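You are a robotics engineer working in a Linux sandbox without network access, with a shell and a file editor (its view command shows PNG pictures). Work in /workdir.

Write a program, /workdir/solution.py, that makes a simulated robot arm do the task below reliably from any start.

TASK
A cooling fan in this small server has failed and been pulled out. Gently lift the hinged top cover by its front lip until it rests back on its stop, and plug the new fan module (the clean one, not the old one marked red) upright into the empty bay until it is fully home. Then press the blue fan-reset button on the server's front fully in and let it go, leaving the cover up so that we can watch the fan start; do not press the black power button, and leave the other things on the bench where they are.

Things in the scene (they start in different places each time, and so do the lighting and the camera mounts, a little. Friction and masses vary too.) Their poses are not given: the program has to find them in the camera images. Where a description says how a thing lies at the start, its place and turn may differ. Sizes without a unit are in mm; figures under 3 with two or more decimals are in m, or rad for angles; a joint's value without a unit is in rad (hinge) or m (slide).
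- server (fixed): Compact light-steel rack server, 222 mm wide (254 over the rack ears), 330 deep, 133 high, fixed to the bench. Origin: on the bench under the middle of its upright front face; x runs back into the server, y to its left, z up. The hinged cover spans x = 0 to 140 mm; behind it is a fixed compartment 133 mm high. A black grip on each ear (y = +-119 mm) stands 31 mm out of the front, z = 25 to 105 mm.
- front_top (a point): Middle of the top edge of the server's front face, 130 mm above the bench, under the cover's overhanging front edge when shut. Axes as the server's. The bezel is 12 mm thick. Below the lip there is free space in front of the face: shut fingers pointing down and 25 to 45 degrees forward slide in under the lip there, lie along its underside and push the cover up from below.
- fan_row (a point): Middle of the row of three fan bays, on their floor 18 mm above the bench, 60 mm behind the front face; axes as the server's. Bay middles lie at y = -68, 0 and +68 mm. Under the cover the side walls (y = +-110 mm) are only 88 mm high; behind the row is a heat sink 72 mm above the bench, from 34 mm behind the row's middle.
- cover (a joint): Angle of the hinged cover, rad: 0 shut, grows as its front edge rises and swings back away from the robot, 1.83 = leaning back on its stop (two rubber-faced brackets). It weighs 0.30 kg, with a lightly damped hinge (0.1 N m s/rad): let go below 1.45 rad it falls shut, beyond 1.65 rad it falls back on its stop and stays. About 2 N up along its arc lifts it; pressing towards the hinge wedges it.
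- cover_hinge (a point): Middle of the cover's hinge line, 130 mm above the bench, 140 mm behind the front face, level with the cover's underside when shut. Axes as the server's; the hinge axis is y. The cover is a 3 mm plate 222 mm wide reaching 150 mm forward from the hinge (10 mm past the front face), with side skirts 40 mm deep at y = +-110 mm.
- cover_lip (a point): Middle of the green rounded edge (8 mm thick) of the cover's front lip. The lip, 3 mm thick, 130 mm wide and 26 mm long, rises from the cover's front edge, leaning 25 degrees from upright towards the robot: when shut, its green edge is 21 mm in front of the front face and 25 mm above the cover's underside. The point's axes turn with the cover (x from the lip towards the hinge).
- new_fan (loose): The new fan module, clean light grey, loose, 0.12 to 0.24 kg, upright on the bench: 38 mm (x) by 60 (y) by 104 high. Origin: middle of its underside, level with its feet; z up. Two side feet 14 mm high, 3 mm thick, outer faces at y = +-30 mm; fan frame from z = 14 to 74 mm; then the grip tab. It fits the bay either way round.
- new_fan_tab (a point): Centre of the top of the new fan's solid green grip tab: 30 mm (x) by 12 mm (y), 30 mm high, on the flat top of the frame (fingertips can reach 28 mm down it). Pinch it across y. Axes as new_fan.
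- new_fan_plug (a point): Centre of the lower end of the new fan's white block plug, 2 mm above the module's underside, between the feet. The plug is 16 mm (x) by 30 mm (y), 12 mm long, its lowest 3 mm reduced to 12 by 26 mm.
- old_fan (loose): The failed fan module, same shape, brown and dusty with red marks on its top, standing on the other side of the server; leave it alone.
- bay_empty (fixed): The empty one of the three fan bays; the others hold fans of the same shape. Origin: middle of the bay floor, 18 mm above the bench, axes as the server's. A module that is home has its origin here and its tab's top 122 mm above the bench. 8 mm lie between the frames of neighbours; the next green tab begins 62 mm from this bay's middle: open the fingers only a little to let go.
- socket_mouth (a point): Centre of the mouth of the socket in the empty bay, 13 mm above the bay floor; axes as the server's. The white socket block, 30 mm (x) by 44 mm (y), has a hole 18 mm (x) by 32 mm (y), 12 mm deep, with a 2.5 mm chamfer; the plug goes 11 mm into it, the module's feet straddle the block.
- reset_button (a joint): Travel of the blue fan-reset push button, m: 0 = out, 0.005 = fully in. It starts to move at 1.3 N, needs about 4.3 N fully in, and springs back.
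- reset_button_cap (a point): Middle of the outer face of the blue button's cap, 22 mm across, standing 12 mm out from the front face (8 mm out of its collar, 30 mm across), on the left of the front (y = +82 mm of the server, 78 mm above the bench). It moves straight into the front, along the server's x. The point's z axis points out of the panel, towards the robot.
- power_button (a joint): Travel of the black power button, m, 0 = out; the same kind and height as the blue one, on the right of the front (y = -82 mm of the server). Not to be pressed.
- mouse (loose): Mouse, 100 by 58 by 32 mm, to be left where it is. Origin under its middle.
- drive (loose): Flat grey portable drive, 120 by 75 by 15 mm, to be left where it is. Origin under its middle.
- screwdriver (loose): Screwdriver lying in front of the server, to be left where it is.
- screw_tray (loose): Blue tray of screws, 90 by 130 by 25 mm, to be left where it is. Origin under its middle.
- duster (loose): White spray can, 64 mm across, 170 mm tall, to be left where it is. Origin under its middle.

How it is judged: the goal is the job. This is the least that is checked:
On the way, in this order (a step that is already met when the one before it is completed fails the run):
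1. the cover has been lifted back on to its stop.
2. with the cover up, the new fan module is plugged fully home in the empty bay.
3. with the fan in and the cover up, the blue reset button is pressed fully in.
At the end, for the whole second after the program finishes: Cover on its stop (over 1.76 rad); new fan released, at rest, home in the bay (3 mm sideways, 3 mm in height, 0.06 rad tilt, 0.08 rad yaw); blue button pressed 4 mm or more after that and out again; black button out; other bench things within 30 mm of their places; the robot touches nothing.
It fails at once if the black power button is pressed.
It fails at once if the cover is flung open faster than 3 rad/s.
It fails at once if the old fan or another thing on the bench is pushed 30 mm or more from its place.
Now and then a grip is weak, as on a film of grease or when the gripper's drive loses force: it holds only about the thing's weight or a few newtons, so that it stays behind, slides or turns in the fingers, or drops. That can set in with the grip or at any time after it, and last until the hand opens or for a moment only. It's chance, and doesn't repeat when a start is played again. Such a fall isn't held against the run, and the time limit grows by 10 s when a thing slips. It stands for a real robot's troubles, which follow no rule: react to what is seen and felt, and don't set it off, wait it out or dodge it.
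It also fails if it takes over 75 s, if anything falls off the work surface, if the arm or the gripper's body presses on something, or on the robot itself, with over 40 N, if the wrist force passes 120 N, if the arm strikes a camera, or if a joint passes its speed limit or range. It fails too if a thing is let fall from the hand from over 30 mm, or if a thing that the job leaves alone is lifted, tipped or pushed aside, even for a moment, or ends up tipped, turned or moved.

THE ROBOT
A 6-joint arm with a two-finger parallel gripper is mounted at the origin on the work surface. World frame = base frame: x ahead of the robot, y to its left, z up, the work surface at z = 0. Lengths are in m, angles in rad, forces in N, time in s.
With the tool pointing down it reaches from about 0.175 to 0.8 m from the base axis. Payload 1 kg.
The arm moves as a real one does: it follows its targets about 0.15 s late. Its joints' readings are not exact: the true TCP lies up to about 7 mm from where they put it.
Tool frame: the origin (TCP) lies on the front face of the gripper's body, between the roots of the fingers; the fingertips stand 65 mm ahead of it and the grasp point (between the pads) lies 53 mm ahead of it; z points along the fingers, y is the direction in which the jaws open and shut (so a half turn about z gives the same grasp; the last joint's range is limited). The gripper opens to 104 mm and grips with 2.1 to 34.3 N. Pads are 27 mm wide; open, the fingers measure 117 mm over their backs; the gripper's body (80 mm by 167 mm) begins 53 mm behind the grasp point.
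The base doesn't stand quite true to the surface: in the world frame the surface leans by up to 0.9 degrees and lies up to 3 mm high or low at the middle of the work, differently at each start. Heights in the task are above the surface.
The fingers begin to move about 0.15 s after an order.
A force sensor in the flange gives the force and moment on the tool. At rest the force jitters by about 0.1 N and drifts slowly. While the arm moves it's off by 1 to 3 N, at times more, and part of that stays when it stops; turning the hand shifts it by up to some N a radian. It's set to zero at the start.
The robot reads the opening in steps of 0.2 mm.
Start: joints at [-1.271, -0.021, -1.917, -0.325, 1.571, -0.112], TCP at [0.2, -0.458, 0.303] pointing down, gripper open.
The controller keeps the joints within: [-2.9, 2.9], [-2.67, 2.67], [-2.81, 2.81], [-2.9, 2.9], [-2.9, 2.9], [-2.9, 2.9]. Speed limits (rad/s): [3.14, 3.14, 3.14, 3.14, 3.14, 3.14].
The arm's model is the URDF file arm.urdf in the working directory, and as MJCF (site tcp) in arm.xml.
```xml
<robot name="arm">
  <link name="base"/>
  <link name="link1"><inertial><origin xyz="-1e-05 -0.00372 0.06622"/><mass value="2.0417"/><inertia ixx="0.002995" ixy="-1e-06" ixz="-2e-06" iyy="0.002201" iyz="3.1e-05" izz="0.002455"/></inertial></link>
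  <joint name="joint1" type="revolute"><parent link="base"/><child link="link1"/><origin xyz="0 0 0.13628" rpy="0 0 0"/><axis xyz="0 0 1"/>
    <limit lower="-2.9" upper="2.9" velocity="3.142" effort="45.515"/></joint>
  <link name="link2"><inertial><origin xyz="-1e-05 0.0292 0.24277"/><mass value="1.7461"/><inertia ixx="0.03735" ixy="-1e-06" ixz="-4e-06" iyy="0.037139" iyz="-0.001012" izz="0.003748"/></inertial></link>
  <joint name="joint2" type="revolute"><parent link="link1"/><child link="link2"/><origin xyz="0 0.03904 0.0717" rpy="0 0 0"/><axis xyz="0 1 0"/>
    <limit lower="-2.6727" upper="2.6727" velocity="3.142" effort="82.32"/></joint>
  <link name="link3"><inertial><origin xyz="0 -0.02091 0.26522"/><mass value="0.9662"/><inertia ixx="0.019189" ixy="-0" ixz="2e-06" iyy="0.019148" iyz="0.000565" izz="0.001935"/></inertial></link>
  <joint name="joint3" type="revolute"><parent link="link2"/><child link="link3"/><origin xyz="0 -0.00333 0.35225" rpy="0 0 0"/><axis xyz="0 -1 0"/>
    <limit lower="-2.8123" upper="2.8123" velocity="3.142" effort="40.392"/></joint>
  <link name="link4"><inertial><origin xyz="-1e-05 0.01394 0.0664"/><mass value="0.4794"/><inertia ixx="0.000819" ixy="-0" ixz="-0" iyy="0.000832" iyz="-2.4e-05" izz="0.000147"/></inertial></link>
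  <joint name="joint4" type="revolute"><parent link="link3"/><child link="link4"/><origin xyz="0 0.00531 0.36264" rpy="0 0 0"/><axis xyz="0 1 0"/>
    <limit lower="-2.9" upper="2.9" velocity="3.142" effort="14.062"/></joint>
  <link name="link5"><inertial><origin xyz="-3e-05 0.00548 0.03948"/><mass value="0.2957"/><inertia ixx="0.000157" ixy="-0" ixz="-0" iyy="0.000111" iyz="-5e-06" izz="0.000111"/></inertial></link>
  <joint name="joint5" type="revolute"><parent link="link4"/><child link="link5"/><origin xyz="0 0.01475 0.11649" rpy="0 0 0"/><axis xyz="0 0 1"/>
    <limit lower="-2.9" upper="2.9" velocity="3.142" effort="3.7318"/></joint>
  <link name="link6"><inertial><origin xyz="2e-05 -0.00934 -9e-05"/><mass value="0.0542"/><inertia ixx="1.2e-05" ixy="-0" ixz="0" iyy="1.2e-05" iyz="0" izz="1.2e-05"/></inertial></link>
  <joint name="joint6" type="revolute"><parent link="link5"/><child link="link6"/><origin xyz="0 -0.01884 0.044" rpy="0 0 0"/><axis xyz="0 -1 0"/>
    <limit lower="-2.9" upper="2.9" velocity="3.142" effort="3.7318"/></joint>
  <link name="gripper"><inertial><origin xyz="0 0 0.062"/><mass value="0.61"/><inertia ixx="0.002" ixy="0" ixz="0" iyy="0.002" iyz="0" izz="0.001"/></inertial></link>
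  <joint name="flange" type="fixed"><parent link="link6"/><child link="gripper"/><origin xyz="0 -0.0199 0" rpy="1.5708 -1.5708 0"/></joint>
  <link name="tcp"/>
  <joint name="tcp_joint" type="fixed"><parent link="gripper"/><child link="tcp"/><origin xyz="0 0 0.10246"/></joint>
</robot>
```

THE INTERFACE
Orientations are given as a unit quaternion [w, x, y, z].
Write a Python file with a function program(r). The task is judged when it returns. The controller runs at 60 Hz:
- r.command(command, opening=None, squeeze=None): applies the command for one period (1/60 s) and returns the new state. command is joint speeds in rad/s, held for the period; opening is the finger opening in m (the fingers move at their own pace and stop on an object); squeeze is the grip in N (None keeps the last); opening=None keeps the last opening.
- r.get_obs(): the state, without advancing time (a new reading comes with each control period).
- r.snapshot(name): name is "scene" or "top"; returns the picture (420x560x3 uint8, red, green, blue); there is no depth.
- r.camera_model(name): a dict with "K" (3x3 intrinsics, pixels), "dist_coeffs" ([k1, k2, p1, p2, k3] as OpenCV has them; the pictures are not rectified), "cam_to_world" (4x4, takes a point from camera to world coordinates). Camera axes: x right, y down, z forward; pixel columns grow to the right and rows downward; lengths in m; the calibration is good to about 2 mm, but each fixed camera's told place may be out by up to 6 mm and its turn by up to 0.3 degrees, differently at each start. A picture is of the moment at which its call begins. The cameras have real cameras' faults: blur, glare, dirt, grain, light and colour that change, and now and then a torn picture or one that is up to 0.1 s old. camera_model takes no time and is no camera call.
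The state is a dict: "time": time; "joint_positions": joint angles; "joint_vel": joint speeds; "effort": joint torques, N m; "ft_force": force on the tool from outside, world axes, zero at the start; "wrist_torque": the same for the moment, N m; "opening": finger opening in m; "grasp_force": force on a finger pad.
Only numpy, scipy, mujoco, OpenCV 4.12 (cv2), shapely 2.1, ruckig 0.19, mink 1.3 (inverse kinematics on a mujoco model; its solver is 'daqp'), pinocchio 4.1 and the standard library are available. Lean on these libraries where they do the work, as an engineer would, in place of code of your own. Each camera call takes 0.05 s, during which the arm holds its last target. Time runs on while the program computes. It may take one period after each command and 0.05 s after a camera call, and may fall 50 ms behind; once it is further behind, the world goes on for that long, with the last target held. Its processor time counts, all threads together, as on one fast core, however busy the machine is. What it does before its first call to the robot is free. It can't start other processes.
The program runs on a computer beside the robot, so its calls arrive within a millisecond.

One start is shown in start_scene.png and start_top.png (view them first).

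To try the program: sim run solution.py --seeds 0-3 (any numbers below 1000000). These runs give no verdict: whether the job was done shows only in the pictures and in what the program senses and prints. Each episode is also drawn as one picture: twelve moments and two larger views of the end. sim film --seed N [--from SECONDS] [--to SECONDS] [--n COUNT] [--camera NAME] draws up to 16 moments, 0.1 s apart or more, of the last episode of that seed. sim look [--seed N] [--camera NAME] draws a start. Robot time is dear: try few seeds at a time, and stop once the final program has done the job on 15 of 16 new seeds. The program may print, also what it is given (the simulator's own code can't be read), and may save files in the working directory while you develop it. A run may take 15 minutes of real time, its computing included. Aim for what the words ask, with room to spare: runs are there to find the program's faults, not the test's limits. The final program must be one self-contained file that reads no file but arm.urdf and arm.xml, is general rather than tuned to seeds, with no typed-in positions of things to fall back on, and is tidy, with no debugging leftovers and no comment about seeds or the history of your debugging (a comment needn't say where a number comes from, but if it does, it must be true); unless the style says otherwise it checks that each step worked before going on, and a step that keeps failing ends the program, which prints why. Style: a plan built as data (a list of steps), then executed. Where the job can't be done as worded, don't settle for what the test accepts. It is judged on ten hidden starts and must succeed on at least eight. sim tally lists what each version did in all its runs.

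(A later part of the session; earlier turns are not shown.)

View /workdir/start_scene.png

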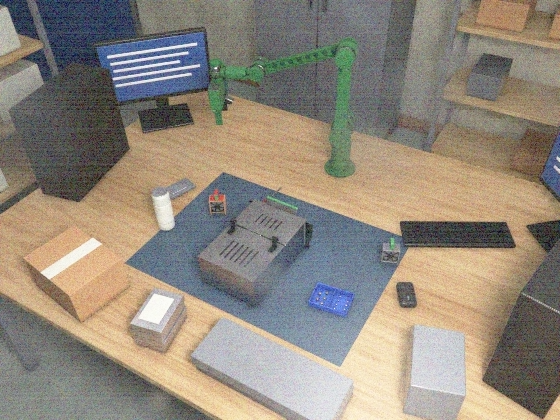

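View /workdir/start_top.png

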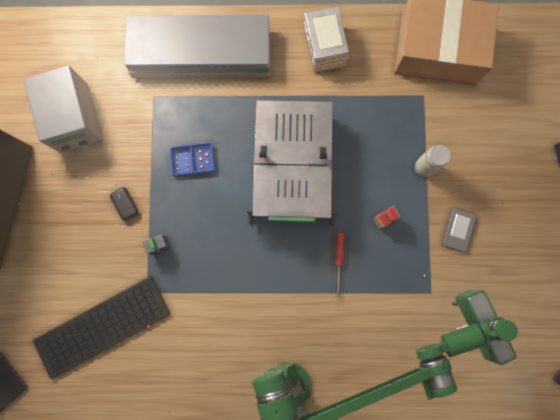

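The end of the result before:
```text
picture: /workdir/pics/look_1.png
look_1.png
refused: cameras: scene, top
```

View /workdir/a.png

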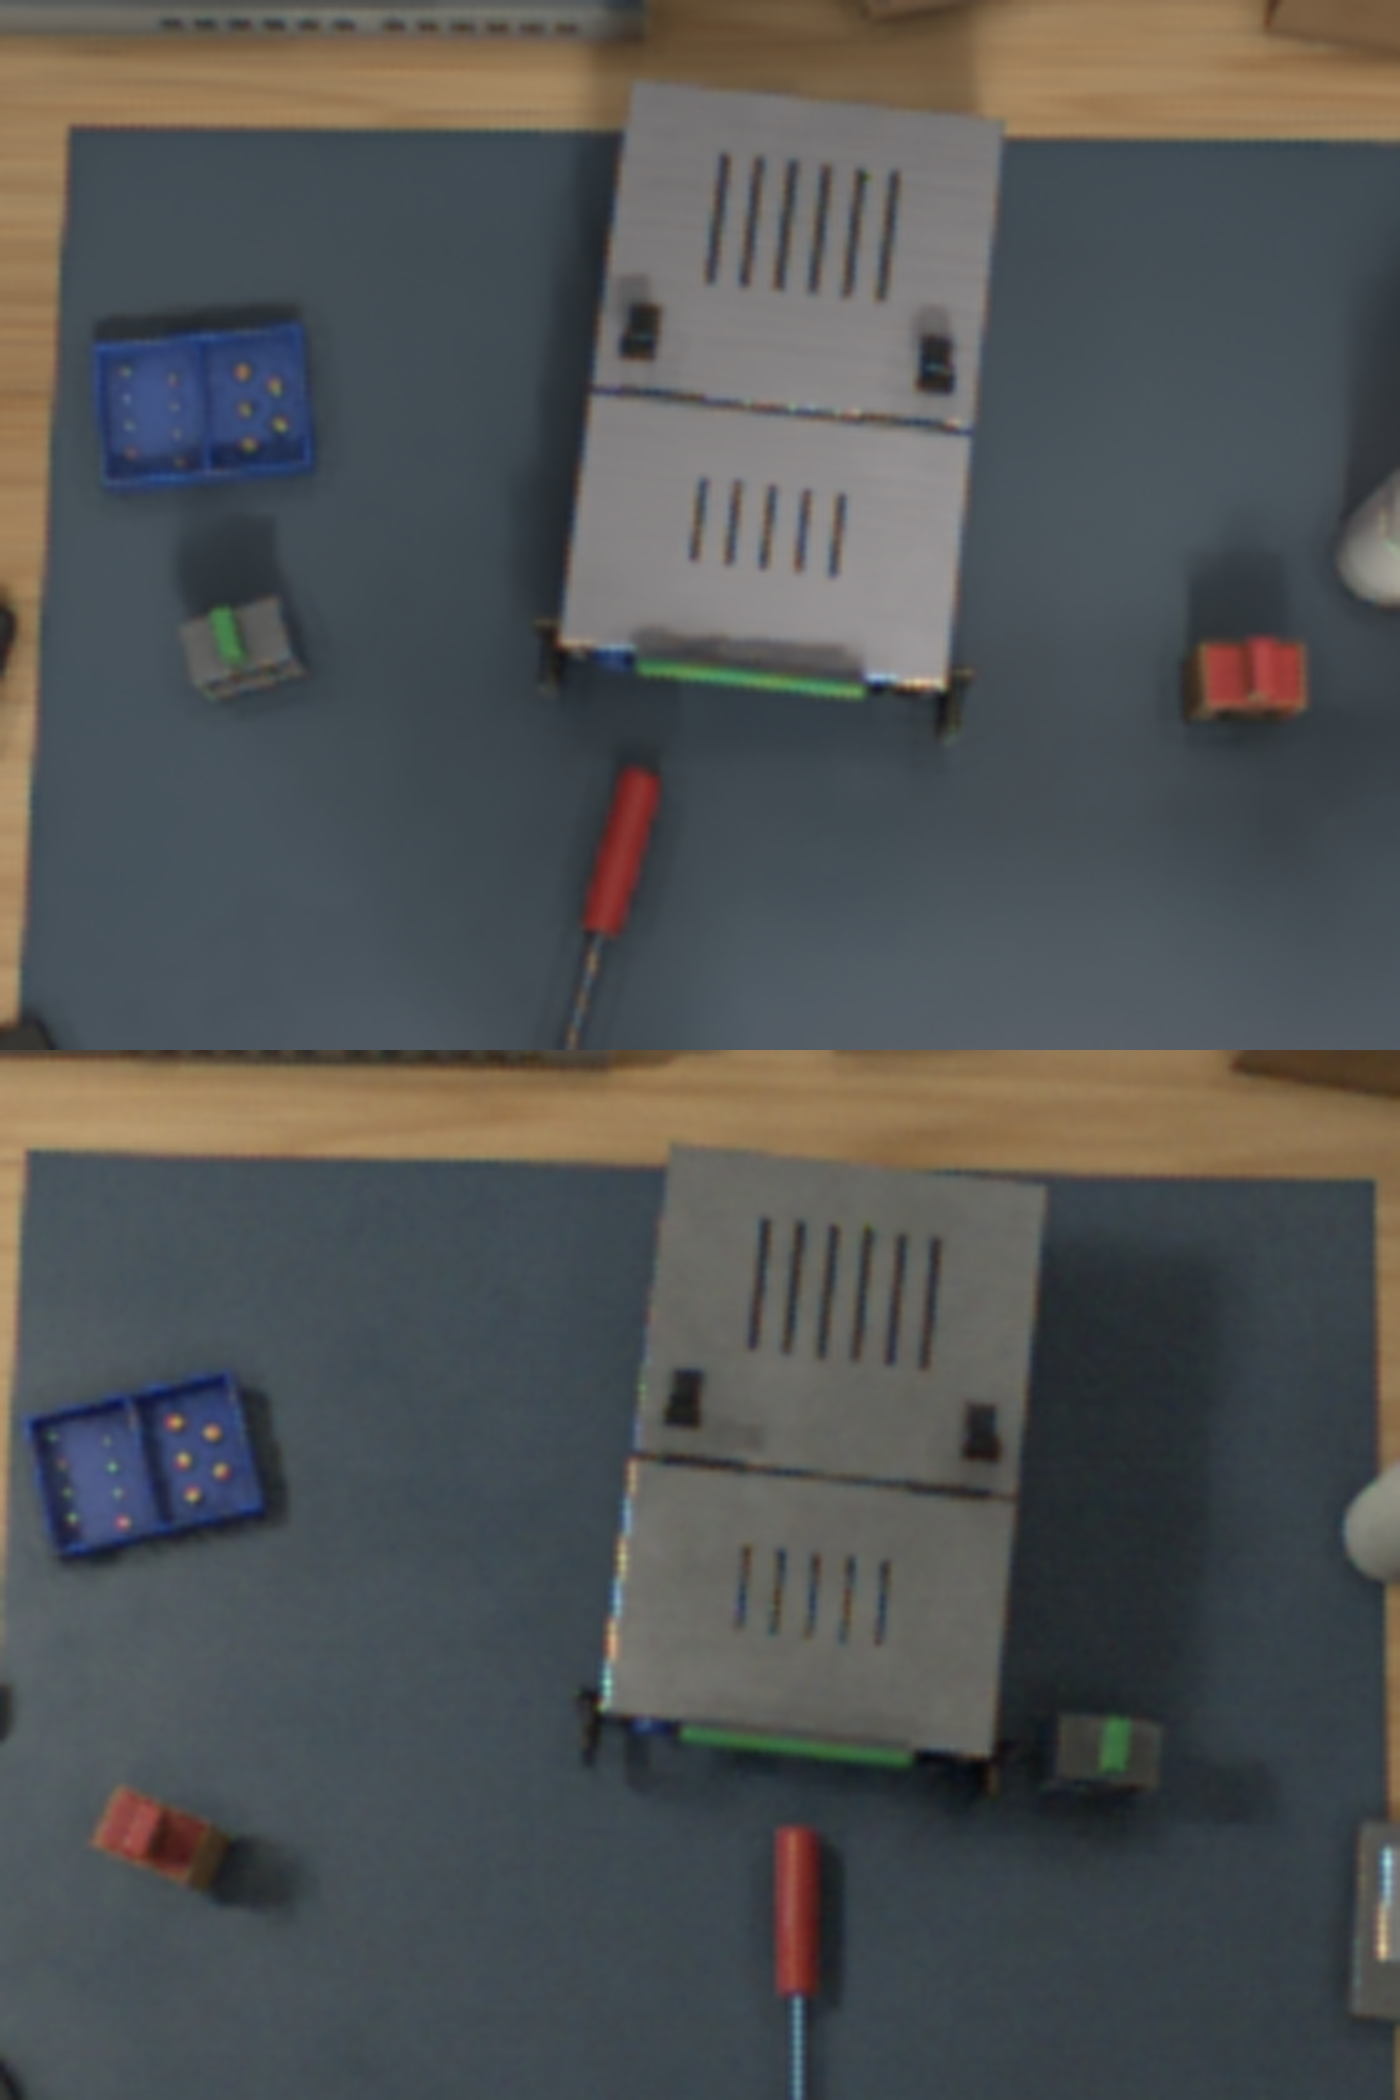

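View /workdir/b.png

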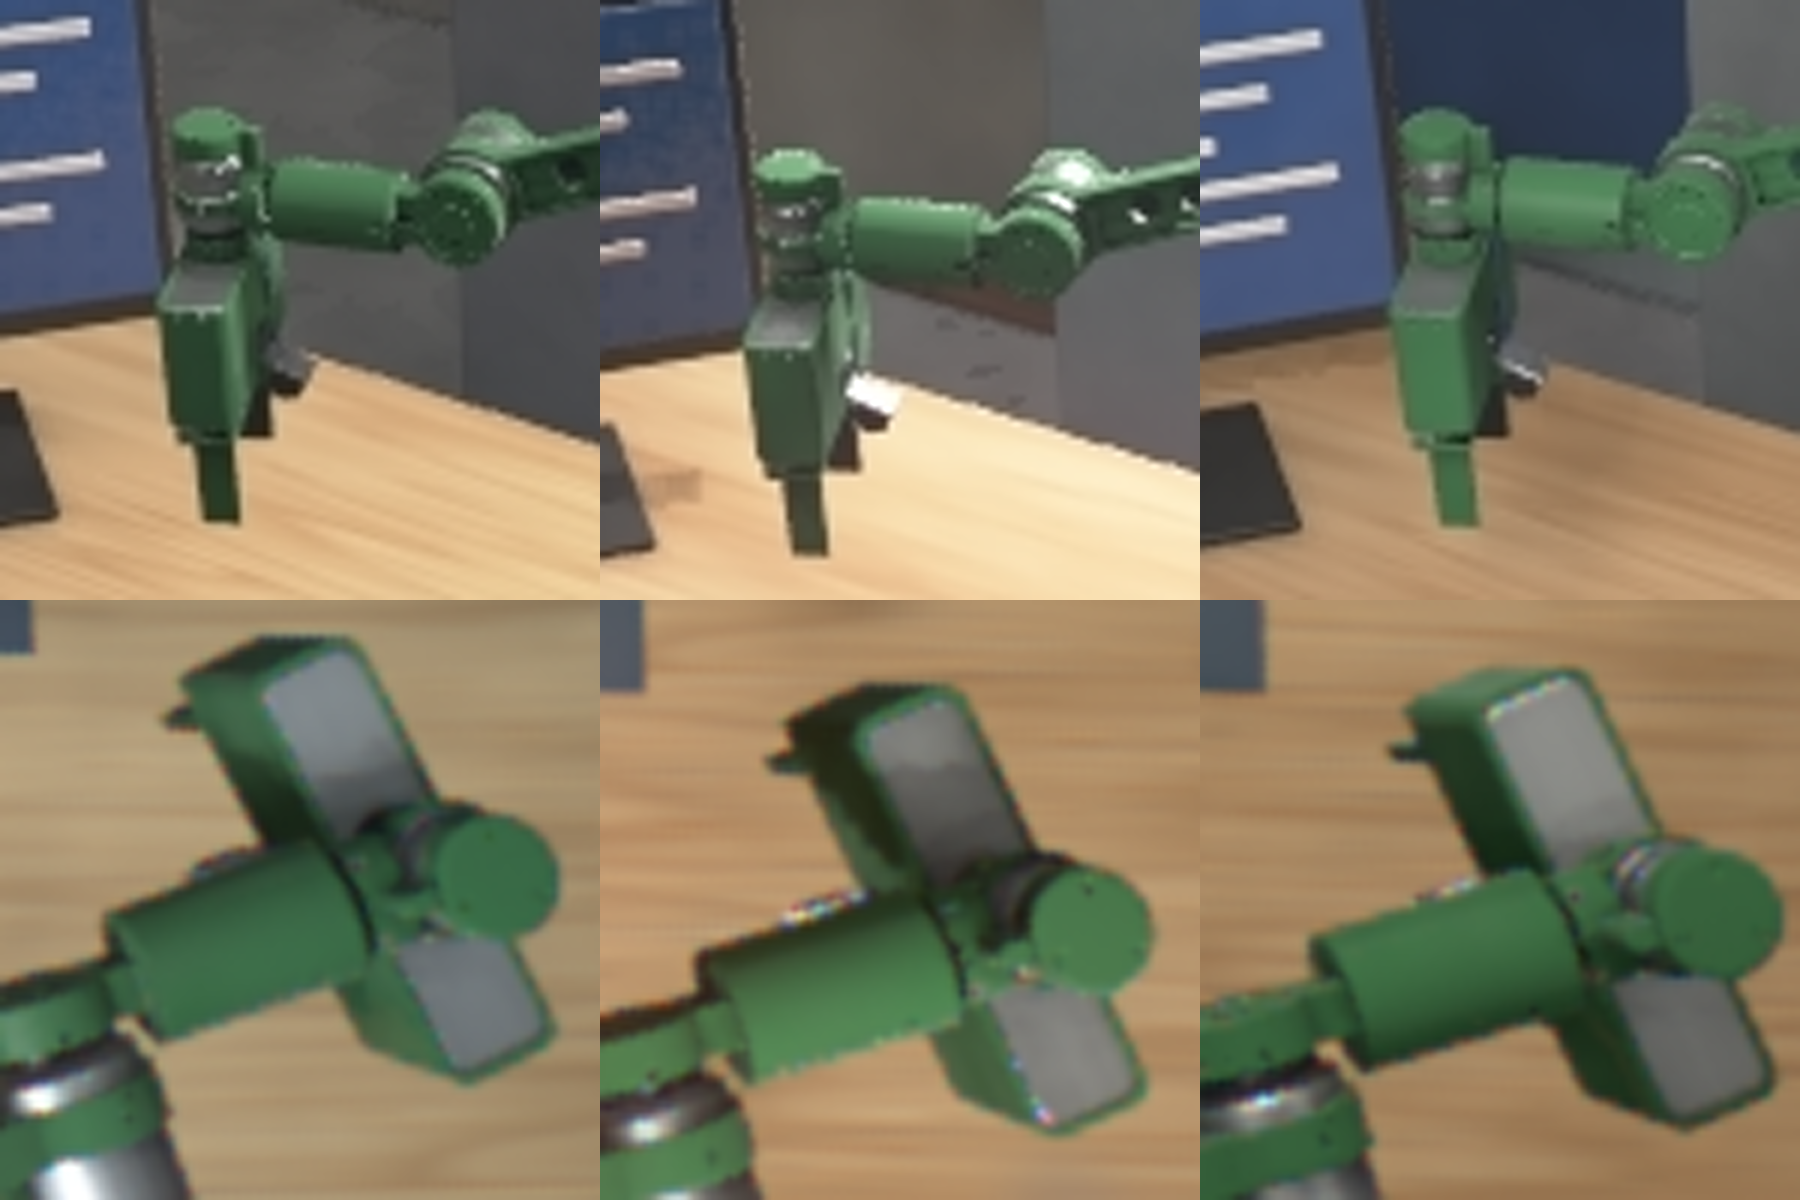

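```bash
cd /workdir; cat > dev/vis.py <<'E'
import numpy as np, cv2
from scipy import ndimage, optimize

def rot_z(a):
    c, s = np.cos(a), np.sin(a)
    return np.array([[c, -s, 0], [s, c, 0], [0, 0, 1.0]])

class View:
    def __init__(self, model, image):
        self.K = np.array(model["K"], float)
        self.dist = np.array(model["dist_coeffs"], float)
        T = np.array(model["cam_to_world"], float)
        self.R, self.eye = T[:3, :3], T[:3, 3]
        self.image = np.asarray(image, np.float32)
        soft = cv2.GaussianBlur(self.image, (0, 0), 0.7)
        red, green, blue = cv2.split(soft)
        self.green = (green - np.maximum(red, blue)) / (green + 20)
    def project(self, pts):
        c = (np.reshape(pts, (-1, 3)) - self.eye) @ self.R
        n = c[:, :2] / c[:, 2:]
        n = n * (1 + self.dist[0] * (n ** 2).sum(1, keepdims=True))
        return n * self.K[[0, 1], [0, 1]] + self.K[:2, 2]
    def on_plane(self, px, z):
        n = cv2.undistortPoints(np.reshape(px, (-1, 1, 2)).astype(float), self.K, self.dist)[:, 0]
        rays = np.c_[n, np.ones(len(n))] @ self.R.T
        return self.eye + rays * ((z - self.eye[2]) / rays[:, 2:])
    def sample(self, img, pts):
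        return ndimage.map_coordinates(img, self.project(pts).T[::-1], order=1, mode='nearest')
    def blobs(self, z, thr=0.13):
        n, lab = cv2.connectedComponents((self.green > thr).astype(np.uint8))
        out=[]
        for i, box in enumerate(ndimage.find_objects(lab),1):
            v,u=np.nonzero(lab[box]==i)
            if len(u)<10: continue
            v+=box[0].start;u+=box[1].start
            p=self.on_plane(np.c_[u,v],z)
            w,V=np.linalg.eigh(np.cov(p[:,:2].T))
            out.append((p.mean(0),np.sqrt(12*np.abs(w)),np.arctan(V[1,1]/V[0,1]),len(u),self.green[v,u].max()))
        return out
if __name__=='__main__':
    import pickle,glob
    np.set_printoptions(precision=3,suppress=True)
    for f in sorted(glob.glob('data/g*.pkl')):
        d=pickle.load(open(f,'rb'))
        v=View(d['cam']['top'],np.median(d['top'],0))
        print(f,[round(float(np.abs(i-v.image).mean()),1) for i in d['top']])
        for b in v.blobs(.13): print('  ',b[0],b[1],round(b[2],2),b[3],round(b[4],2))
    import mujoco
    m=mujoco.MjModel.from_xml_path('arm.xml');D=mujoco.MjData(m);D.qpos[:]=d['obs']['joint_positions'];mujoco.mj_forward(m,D);print(D.site_xpos,D.site_xmat.reshape(3,3))
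E
python dev/vis.py
```

View /workdir/pics/look_1.png

```text
data/g0_310356.pkl [0.3, 0.2, 0.2, 1.8, 0.5, 0.2]
   [ 0.527 -0.007  0.13 ] [0.009 0.084] 1.46 92 0.27
   [0.414 0.278 0.13 ] [0.012 0.029] -0.56 43 0.25
   [ 0.163 -0.496  0.13 ] [0.139 0.231] -1.28 2567 0.37
   [ 0.022 -0.294  0.13 ] [0.069 0.326] -1.32 1830 0.31
   [0.027 0.021 0.13 ] [0.107 0.151] -1.4 1734 0.32
data/g1_312688.pkl [2.1, 0.3, 0.4, 0.4, 0.5, 2.9]
   [0.47  0.097 0.13 ] [0.009 0.126] -1.46 148 0.31
   [0.395 0.337 0.13 ] [0.014 0.028] -0.25 49 0.31
   [ 0.152 -0.492  0.13 ] [0.135 0.227] -1.26 2322 0.32
   [ 0.085 -0.589  0.13 ] [0.005 0.044] -1.15 24 0.2
   [ 0.01  -0.294  0.13 ] [0.067 0.324] -1.3 1472 0.28
   [-0.003  0.001  0.13 ] [0.073 0.148] -0.76 621 0.26
   [0.016 0.062 0.13 ] [0.038 0.083] -1.31 454 0.26
data/g2_292584.pkl [0.7, 0.6, 0.6, 0.7, 2.4, 1.1]
   [ 0.546 -0.059  0.13 ] [0.012 0.137] -1.56 192 0.32
   [0.426 0.345 0.13 ] [0.016 0.029] -0.52 61 0.33
   [ 0.166 -0.507  0.13 ] [0.139 0.23 ] -1.25 2544 0.33
   [0.01  0.015 0.13 ] [0.127 0.149] -0.75 2029 0.34
   [ 0.011 -0.272  0.13 ] [0.066 0.411] -1.28 2179 0.35
data/g3_307897.pkl [2.4, 3.3, 3.8, 4.0, 3.0, 2.3]
   [0.716 0.639 0.13 ] [0.01  0.091] -1.29 102 0.18
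   [0.536 0.287 0.13 ] [0.015 0.034] 0.33 62 0.34
   [ 0.514 -0.012  0.13 ] [0.011 0.13 ] 1.47 170 0.32
   [ 0.146 -0.504  0.13 ] [0.115 0.225] -1.26 1992 0.34
   [ 0.053 -0.01   0.13 ] [0.017 0.042] 0.28 98 0.24
   [ 0.014 -0.315  0.13 ] [0.068 0.303] -1.31 1266 0.33
   [-0.012  0.001  0.13 ] [0.061 0.154] -0.99 551 0.33
   [0.021 0.054 0.13 ] [0.041 0.086] -1.22 503 0.33
data/g4_299549.pkl [2.2, 2.4, 2.6, 2.8, 2.4, 2.3]
   [ 0.511 -0.238  0.13 ] [0.018 0.035] -0.2 75 0.36
   [ 0.507 -0.057  0.13 ] [0.011 0.132] 1.47 180 0.33
   [ 0.172 -0.501  0.13 ] [0.136 0.226] -1.24 2395 0.4
   [0.024 0.018 0.13 ] [0.119 0.14 ] -1.18 1735 0.37
   [ 0.025 -0.289  0.13 ] [0.066 0.355] -1.29 1854 0.36
data/g4_302835.pkl [2.1, 0.9, 0.4, 0.3, 0.4, 0.4]
   [0.525 0.085 0.13 ] [0.008 0.126] 1.52 124 0.29
   [ 0.477 -0.293  0.13 ] [0.017 0.027] 0.22 58 0.28
   [ 0.156 -0.495  0.13 ] [0.128 0.232] -1.29 2326 0.26
   [ 0.013 -0.283  0.13 ] [0.068 0.343] -1.3 1909 0.25
   [0.079 0.016 0.13 ] [0.005 0.023] -1.39 10 0.15
   [ 0.002 -0.     0.13 ] [0.082 0.17 ] -0.78 937 0.26
   [0.028 0.055 0.13 ] [0.043 0.096] -1.17 540 0.25
data/g6_346917.pkl [2.8, 3.1, 3.3, 3.5, 3.1, 2.7]
   [0.494 0.029 0.13 ] [0.009 0.118] 1.55 134 0.27
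   [ 0.464 -0.285  0.13 ] [0.015 0.03 ] 0.09 59 0.31
   [ 0.147 -0.504  0.13 ] [0.134 0.231] -1.24 2335 0.34
   [0.023 0.012 0.13 ] [0.097 0.147] -1.25 1578 0.34
   [ 0.012 -0.327  0.13 ] [0.07  0.266] -1.35 1394 0.35
data/g7_277898.pkl [0.7, 2.2, 0.8, 0.5, 0.4, 0.5]
   [0.539 0.05  0.13 ] [0.012 0.133] 1.51 196 0.32
   [0.451 0.327 0.13 ] [0.018 0.031] -0.43 72 0.34
   [ 0.359 -0.015  0.13 ] [0.005 0.034] -0.67 24 0.22
   [ 0.168 -0.5    0.13 ] [0.13 0.23] -1.26 2485 0.36
   [0.021 0.017 0.13 ] [0.114 0.153] -1.38 1865 0.34
   [ 0.026 -0.294  0.13 ] [0.067 0.342] -1.3 1870 0.35
data/g8_332869.pkl [2.8, 3.8, 4.7, 4.4, 3.7, 3.1]
   [ 0.531 -0.008  0.13 ] [0.01  0.132] -1.5 158 0.32
   [ 0.438 -0.3    0.13 ] [0.016 0.031] 0.38 64 0.32
   [ 0.142 -0.535  0.13 ] [0.045 0.2  ] -1.31 996 0.26
   [ 0.104 -0.41   0.13 ] [0.019 0.065] -1.18 168 0.24
   [ 0.012 -0.018  0.13 ] [0.073 0.149] -0.43 577 0.3
   [ 0.015 -0.319  0.13 ] [0.042 0.28 ] -1.22 948 0.25
   [0.018 0.042 0.13 ] [0.052 0.084] -1.25 617 0.3
   [ 0.    -0.435  0.13 ] [0.016 0.053] -1.26 115 0.24
data/g9_319281.pkl [4.4, 3.4, 3.8, 3.4, 3.5, 4.0]
   [ 0.498 -0.079  0.13 ] [0.01  0.129] -1.51 169 0.34
   [0.443 0.328 0.13 ] [0.016 0.031] -0.1 62 0.31
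   [ 0.163 -0.501  0.13 ] [0.135 0.228] -1.27 2345 0.35
   [ 0.02  -0.293  0.13 ] [0.068 0.338] -1.3 1779 0.35
   [0.028 0.018 0.13 ] [0.113 0.136] -1.29 1518 0.34
[[ 0.198 -0.457  0.3  ]] [[ 0.398 -0.917 -0.005]
 [-0.917 -0.398  0.009]
 [-0.01   0.001 -1.   ]]
```

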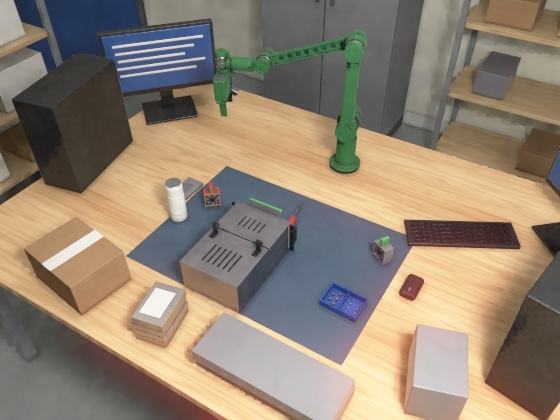

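```bash
cd /workdir; cat > dev/vis2.py <<'E'
import sys; sys.path.insert(0,'dev')
from vis import *
from scipy.special import expit
import itertools,time
def outline():
    segs=[((0.0,.111),(.32,.111),(0,1)),((0.0,-.111),(.32,-.111),(0,1)),((.33,-.1),(.33,.1),(1,0)),((.33,-.1),(.33,.1),(1,0))]
    P=np.vstack([np.linspace((*a,.133),(*b,.133),30) for a,b,_ in segs])
    N=np.repeat([(*n,0) for *_,n in segs],30,0)
    return P,N
LIP=np.linspace((-.021,-.06,.155),(-.021,.06,.155),20)
def find_server(v):
    P,N=outline()
    chans=[np.sqrt(cv2.GaussianBlur(c,(0,0),0.7)) for c in cv2.split(v.image)]
    def score(x,w):
        R,o=rot_z(x[2]),np.array([x[0],x[1],0])
        pts=np.vstack([P+w*N,P-w*N])@R.T+o
        s=np.array([v.sample(c,pts) for c in chans]).reshape(3,2,-1)
        step=np.linalg.norm(s[:,0]-s[:,1],axis=0)
        return np.mean(step/(step+4))+np.mean(v.sample(v.green,LIP@R.T+o))
    res=[]
    for c,size,ang,_,_ in v.blobs(.155):
        if size[0]>.02 or not .045<size[1]<.16: continue
        yaw=ang-np.sign(ang)*np.pi/2
        slack=max(.13-size[1],0)/2+.006
        st=[[*(c+rot_z(yaw+da)@[.021,dy,0])[:2],yaw+da] for dy in np.arange(-slack,slack,.005) for da in(-.04,0,.04)]
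        x=max(st,key=lambda x:score(x,.008))
        for w in(.008,.003):
            o=optimize.minimize(lambda x:-score(x,w),x,method='Nelder-Mead',options=dict(initial_simplex=x+np.vstack([np.zeros(3),np.diag([w/2,w/2,3*w])]),xatol=2e-4,fatol=1e-3));x=o.x
        res.append((-o.fun,x))
    return sorted(res,key=lambda a:-a[0])
def faces(lo,hi):
    out=[]
    for ax in range(3):
        for s,val in((-1,lo),(1,hi)):
            a,b=(ax+1)%3,(ax+2)%3
            q=np.zeros((4,3));q[:,ax]=val[ax];q[:,a]=[lo[a],hi[a],hi[a],lo[a]];q[:,b]=[lo[b],lo[b],hi[b],hi[b]]
            out.append((q[::s],s*np.eye(3)[ax]))
    return out
FAN=[faces((-.019,-.03,.0),(.019,.03,.074)),faces((-.015,-.006,.074),(.015,.006,.104))]
def layers(v,R,o,px):
    L=[]
    for box in FAN:
        new=[]
        for q,n in box:
            w=q@R.T+o
            if (R@n)@(v.eye-w[0])<=0: new.append(np.zeros(len(px)));continue
            u=v.project(w);e=np.roll(u,-1,0)-u;nn=np.c_[e[:,1],-e[:,0]]/np.linalg.norm(e,axis=1,keepdims=True)
            d=px@nn.T-(u*nn).sum(1)
            s=expit(d/.5)
            new.append(np.clip(s[:,0]+s[:,2]-1,0,1)*np.clip(s[:,1]+s[:,3]-1,0,1))
        rest=np.clip(1-sum(new),0,1)
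        L=[l*rest for l in L]+new
    return np.c_[np.array(L).T,np.clip(1-sum(L),0,1)]
def fit_fan(v,c,yaw,show=None):
    u=np.round(v.project(c-[0,0,.03])[0]).astype(int)
    g=np.mgrid[-20:21,-20:21].reshape(2,-1).T;px=(g+u)
    I=v.image[px[:,1],px[:,0]]
    def res(x):
        A=layers(v,rot_z(x[2]),np.array([x[0],x[1],0]),px)
        C=np.linalg.solve(A.T@A+1e-2*np.eye(A.shape[1]),A.T@I)
        return (A@C-I).ravel()
    o=min((optimize.least_squares(res,[c[0],c[1],yaw+da],x_scale=[.003,.003,.1],diff_step=None,loss='soft_l1',f_scale=6,max_nfev=12,xtol=1e-3,ftol=1e-3) for da in(-.3,.3)),key=lambda o:o.cost)
    return o.x,o.cost,np.hstack([I.reshape(41,41,3).swapaxes(0,1),(o.fun.reshape(-1,3)+I).reshape(41,41,3).swapaxes(0,1)])
if __name__=='__main__':
    import pickle,glob
    np.set_printoptions(precision=4,suppress=True)
    ims=[];F=[]
    for f in sorted(glob.glob('data/g*.pkl')):
        d=pickle.load(open(f,'rb'))
        v=View(d['cam']['top'],np.median(d['top'],0))
        t=time.time();r=find_server(v);print(f,r,time.time()-t)
        x=r[0][1];im=cv2.resize(v.image,None,fx=4,fy=4,interpolation=cv2.INTER_CUBIC)
        for p in v.project(np.vstack([outline()[0],LIP])@rot_z(x[2]).T+[x[0],x[1],0]): cv2.circle(im,tuple(np.round(p*4+1.5).astype(int).tolist()),1,(255,0,0),-1)
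        u=(v.project([x[0]+.15,x[1],.13])[0]*4).astype(int);ims.append(im[u[1]-280:u[1]+280,u[0]-190:u[0]+190])
        for c,size,ang,n,pk in v.blobs(.098):
            if size[1]<.045 and size[0]>.01 and c[0]>.25:
                t=time.time();x,cost,im=fit_fan(v,c,ang);print('   ',c,round(ang,2),x,cost,time.time()-t);F.append(cv2.resize(im,None,fx=4.6,fy=4.6,interpolation=cv2.INTER_CUBIC))
    A=np.vstack([np.hstack(ims[:5]),np.hstack(ims[5:10])]);B=np.vstack([np.hstack(F[:5]),np.hstack(F[5:10])])
    cv2.imwrite('a.png',np.vstack([A[:,:B.shape[1]],B])[...,::-1])
E
OMP_NUM_THREADS=1 python dev/vis2.py
```

View /workdir/a.png

```text
data/g0_310356.pkl [(np.float64(0.5915763974189758), array([ 0.5463,  0.0124, -0.1181]))] 0.03420662879943848
    [0.4162 0.2841 0.098 ] -0.56 [ 0.4169  0.281  -0.6338] 111490.77318928624 0.06282854080200195
data/g1_312688.pkl [(np.float64(0.7280589938163757), array([0.487 , 0.0983, 0.107 ]))] 0.025975704193115234
    [0.3963 0.3443 0.098 ] -0.25 [ 0.4023  0.3399 -0.493 ] 235244.02812593715 0.08273744583129883
data/g2_292584.pkl [(np.float64(0.6866503953933716), array([ 0.5632, -0.0578,  0.0201]))] 0.02617931365966797
    [0.4291 0.3522 0.098 ] -0.52 [ 0.4232  0.349  -0.2088] 326593.7657902015 0.08310413360595703
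data/g3_307897.pkl [(np.float64(0.6563966870307922), array([ 0.5307, -0.0137, -0.1051])), (np.float64(0.19017165899276733), array([0.7323, 0.62  , 0.2244]))] 0.05934643745422363
    [0.541  0.2931 0.098 ] 0.33 [0.5405 0.2921 0.2993] 123169.69250978985 0.04616999626159668
data/g4_299549.pkl [(np.float64(0.6395760774612427), array([ 0.5243, -0.0551, -0.1053]))] 0.02789783477783203
    [ 0.5157 -0.243   0.098 ] -0.2 [ 0.5152 -0.2409 -0.1001] 88654.65585965806 0.054683685302734375
data/g4_302835.pkl [(np.float64(0.6519965529441833), array([ 0.5422,  0.0818, -0.058 ]))] 0.032190799713134766
    [ 0.4808 -0.2989  0.098 ] 0.22 [ 0.4778 -0.2985  0.2385] 99152.26733464177 0.043509483337402344
data/g6_346917.pkl [(np.float64(0.6525799036026001), array([ 0.5115,  0.0218, -0.0273]))] 0.028552770614624023
    [ 0.4666 -0.291   0.098 ] 0.09 [ 0.4645 -0.291   0.1192] 109246.17826071878 0.039553165435791016
data/g7_277898.pkl [(np.float64(0.8082070350646973), array([ 0.5572,  0.0491, -0.0634]))] 0.025379419326782227
    [0.455  0.3348 0.098 ] -0.43 [ 0.4473  0.3344 -0.2521] 189318.40803815442 0.07416105270385742
data/g8_332869.pkl [(np.float64(0.7621066570281982), array([ 0.5484, -0.003 ,  0.067 ])), (np.float64(0.28111907839775085), array([ 0.1471, -0.4277,  0.3413])), (np.float64(0.12646105885505676), array([ 0.0308, -0.4298,  0.3221]))] 0.07729601860046387
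    [ 0.4405 -0.3065  0.098 ] 0.38 [ 0.4432 -0.3039  0.5056] 159747.37020472353 0.05060768127441406
data/g9_319281.pkl [(np.float64(0.7722763419151306), array([ 0.5151, -0.0775,  0.0651]))] 0.024170637130737305
    [0.4455 0.3346 0.098 ] -0.1 [ 0.4476  0.3308 -0.1051] 349358.5838518783 0.06618762016296387
[ WARN:0@2.245] global loadsave.cpp:1063 imwrite_ Unsupported depth image for selected encoder is fallbacked to CV_8U.
```

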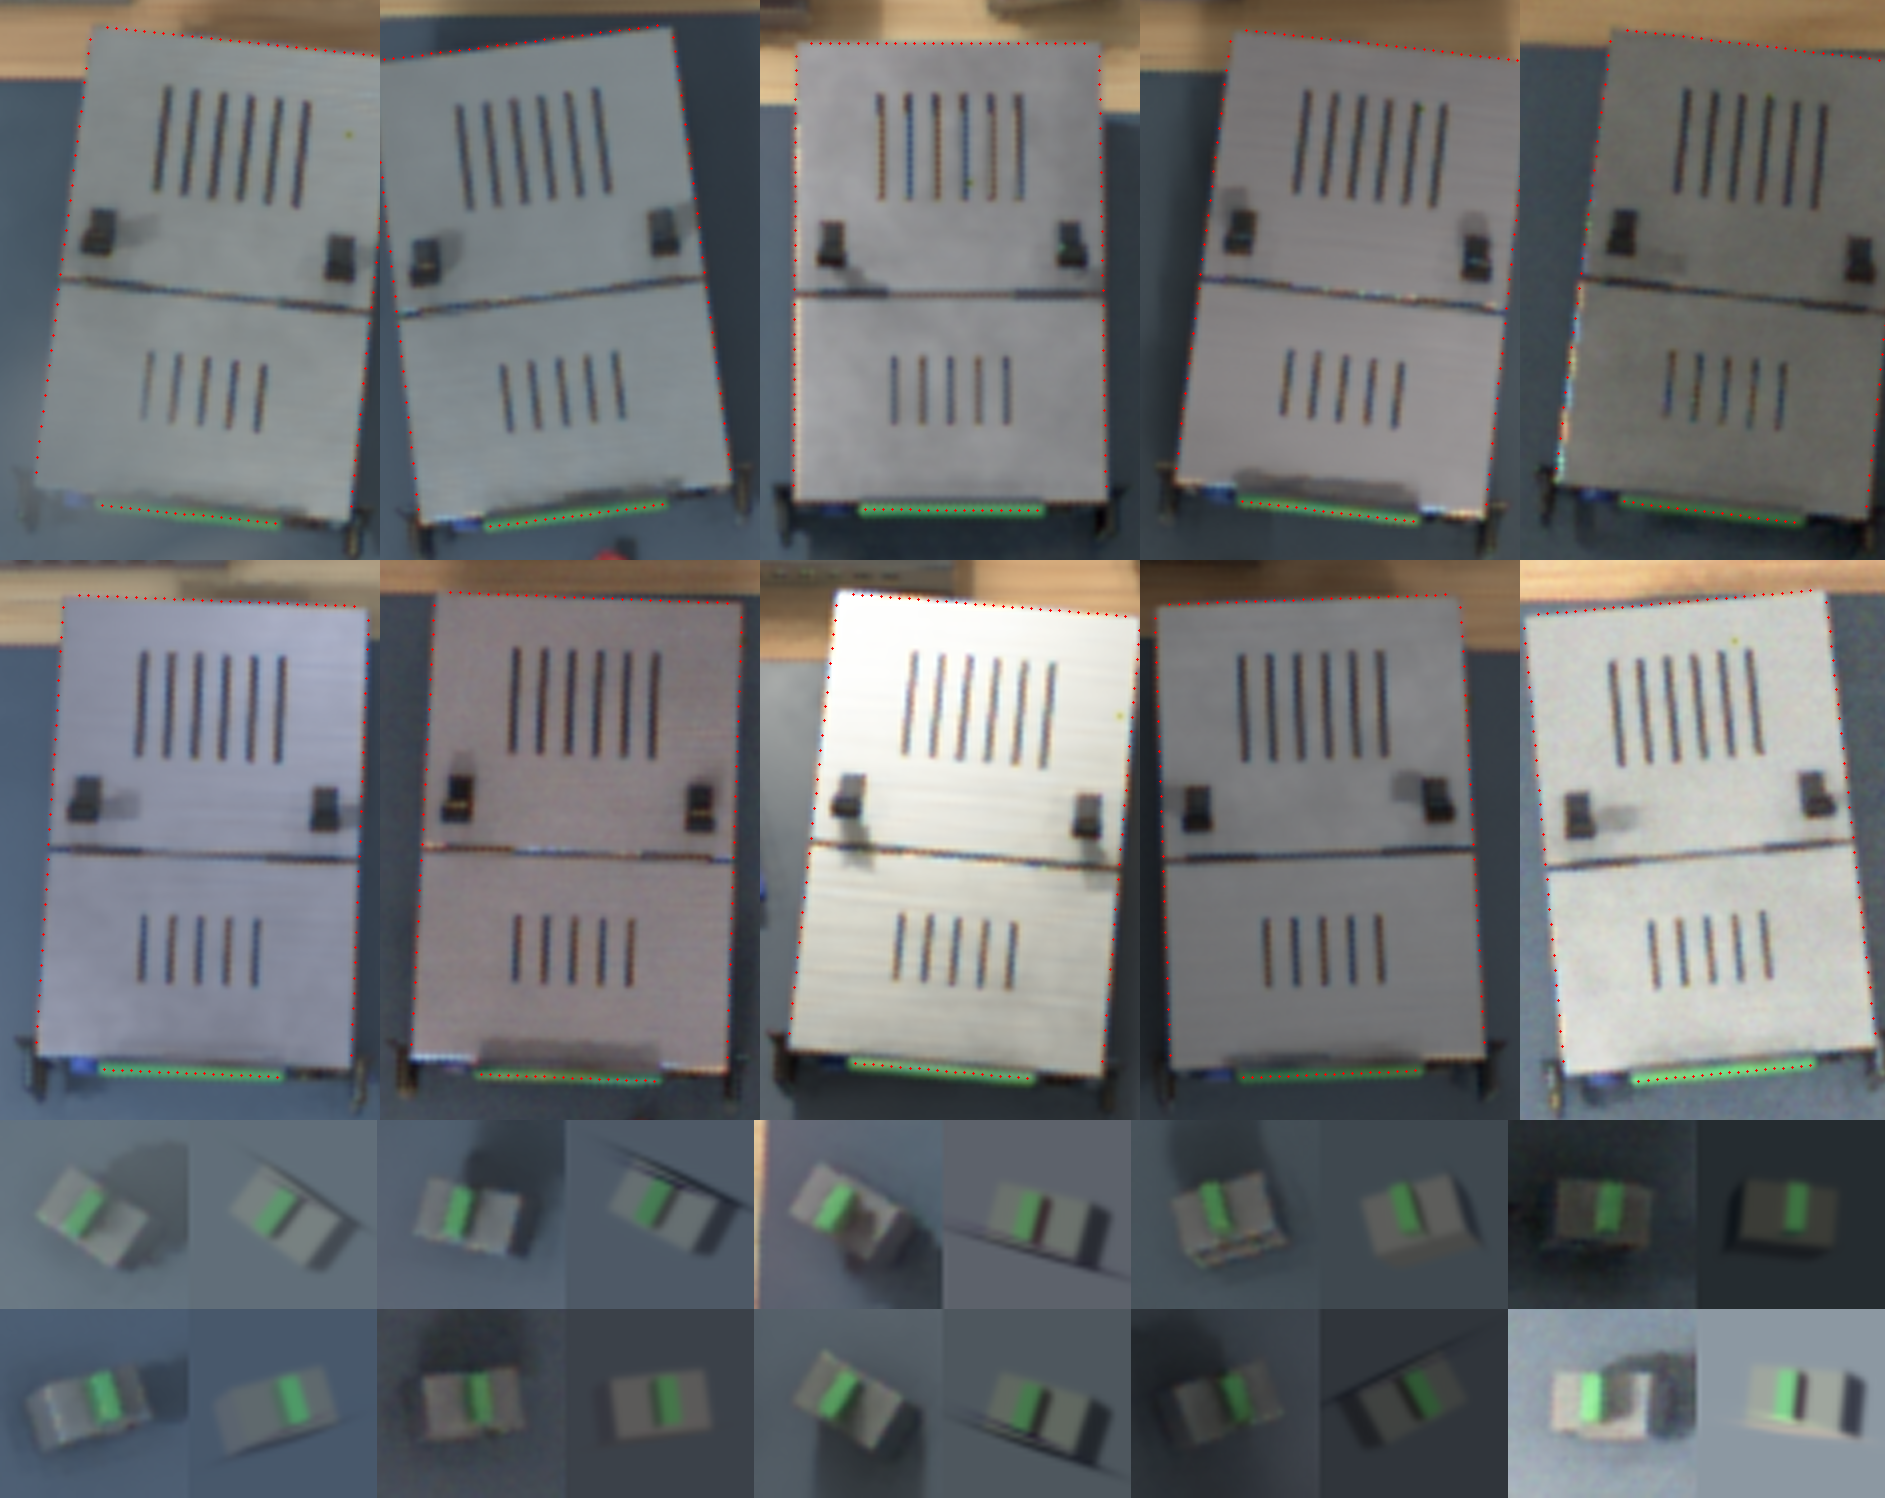

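```bash
cd /workdir; cat > dev/vis3.py <<'E'
import sys; sys.path.insert(0,'dev')
from vis2 import *
def corners(lo,hi): return np.array(list(itertools.product(*zip(lo,hi))))
FRAME=corners((-.019,-.03,.014),(.019,.03,.074));TAB=corners((-.015,-.006,.074),(.015,.006,.104))
def sil(v,pts,px):
    u=v.project(pts);u=u[cv2.convexHull(u.astype(np.float32),returnPoints=False)[:,0]]
    e=np.roll(u,-1,0)-u;n=np.c_[-e[:,1],e[:,0]]/np.linalg.norm(e,axis=1,keepdims=True)
    return expit((px@n.T-(u*n).sum(1)).min(1)/.55)
def fit_fan(v,c,yaw):
    u=np.round(v.project(c-[0,0,.02])[0]).astype(int)
    g=np.mgrid[-17:18,-17:18].reshape(2,-1).T;px=(g+u)
    I=cv2.GaussianBlur(v.image,(0,0),.6)[px[:,1],px[:,0]]
    I=I/(I.sum(1,keepdims=True)+30); I=(I-I.mean(1,keepdims=True))*100
    def res(x):
        R,o=rot_z(x[2]),np.array([x[0],x[1],0])
        t=sil(v,TAB@R.T+o,px);f=sil(v,FRAME@R.T+o,px)*(1-t)
        A=np.c_[t,f,1-t-f]
        return (A@np.linalg.lstsq(A,I,rcond=None)[0]-I).ravel()
    os=[optimize.least_squares(res,[c[0],c[1],yaw+da],x_scale=[.003,.003,.1],loss='soft_l1',f_scale=2,max_nfev=15,xtol=1e-4,ftol=1e-4) for da in(-.3,.3)]
    print([o.x for o in os]);o=os[0]
    return o.x,o.cost,np.hstack([I.reshape(35,35,3).swapaxes(0,1),(o.fun.reshape(-1,3)+I).reshape(35,35,3).swapaxes(0,1)])*12+128
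if __name__=='__main__':
    import pickle,glob
    np.set_printoptions(precision=4,suppress=True)
    F=[]
    for f in sorted(glob.glob('data/g*.pkl')):
        d=pickle.load(open(f,'rb'))
        v=View(d['cam']['top'],np.median(d['top'],0))
        for c,size,ang,n,pk in v.blobs(.098):
            if size[1]<.045 and size[0]>.01 and c[0]>.25:
                t=time.time();x,cost,im=fit_fan(v,c,ang);print('   ',c,round(ang,2),x,cost,time.time()-t)
                u=np.round(v.project(c-[0,0,.02])[0]).astype(int)
                o=cv2.resize(v.image[u[1]-17:u[1]+18,u[0]-17:u[0]+18],None,fx=10,fy=10,interpolation=cv2.INTER_CUBIC)
                for B in(FRAME,TAB):
                    p=(v.project(B[1::2][[0,1,3,2]]@rot_z(x[2]).T+[x[0],x[1],0])-u+17)*10+4.5
                    cv2.polylines(o,[p.round().astype(np.int32)],True,(255,0,0))
                F.append(np.vstack([o,cv2.resize(im,None,fx=5,fy=5)]))
    cv2.imwrite('a.png',np.vstack([np.hstack(F[:5]),np.hstack(F[5:10])])[...,::-1].clip(0,255).astype('u1'))
E
OMP_NUM_THREADS=1 python dev/vis3.py
```

View /workdir/a.png

```text
[array([ 0.417 ,  0.2851, -0.5844]), array([ 0.417 ,  0.2851, -0.5827])]
    [0.4162 0.2841 0.098 ] -0.56 [ 0.417   0.2851 -0.5844] 289.8640227087035 0.03888344764709473
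[array([ 0.3966,  0.3465, -0.2394]), array([ 0.3965,  0.3464, -0.2084])]
    [0.3963 0.3443 0.098 ] -0.25 [ 0.3966  0.3465 -0.2394] 522.7441039547082 0.03354358673095703
[array([ 0.4294,  0.3543, -0.5463]), array([ 0.4294,  0.3542, -0.5386])]
    [0.4291 0.3522 0.098 ] -0.52 [ 0.4294  0.3543 -0.5463] 1282.3350004685763 0.03295564651489258
[array([0.5417, 0.2946, 0.3134]), array([0.5417, 0.2946, 0.3134])]
    [0.541  0.2931 0.098 ] 0.33 [0.5417 0.2946 0.3134] 537.7713583468627 0.026430368423461914
[array([ 0.518 , -0.2449, -0.114 ]), array([ 0.518 , -0.2449, -0.1137])]
    [ 0.5157 -0.243   0.098 ] -0.2 [ 0.518  -0.2449 -0.114 ] 1416.3640470273606 0.026958703994750977
[array([ 0.4808, -0.3006,  0.2224]), array([ 0.4808, -0.3006,  0.2224])]
    [ 0.4808 -0.2989  0.098 ] 0.22 [ 0.4808 -0.3006  0.2224] 271.9539073548002 0.033771514892578125
[array([ 0.4663, -0.2927,  0.1163]), array([ 0.4663, -0.2927,  0.1163])]
    [ 0.4666 -0.291   0.098 ] 0.09 [ 0.4663 -0.2927  0.1163] 721.9827839139233 0.03400564193725586
[array([ 0.4565,  0.337 , -0.5296]), array([ 0.4565,  0.337 , -0.4885])]
    [0.455  0.3348 0.098 ] -0.43 [ 0.4565  0.337  -0.5296] 561.0742073976235 0.041142940521240234
[array([ 0.4407, -0.3087,  0.3086]), array([ 0.4409, -0.3087,  0.3389])]
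    [ 0.4405 -0.3065  0.098 ] 0.38 [ 0.4407 -0.3087  0.3086] 451.12558965161685 0.03608202934265137
[array([ 0.4456,  0.3367, -0.0679]), array([ 0.4458,  0.3366, -0.0467])]
    [0.4455 0.3346 0.098 ] -0.1 [ 0.4456  0.3367 -0.0679] 775.1857791170139 0.026797056198120117
```

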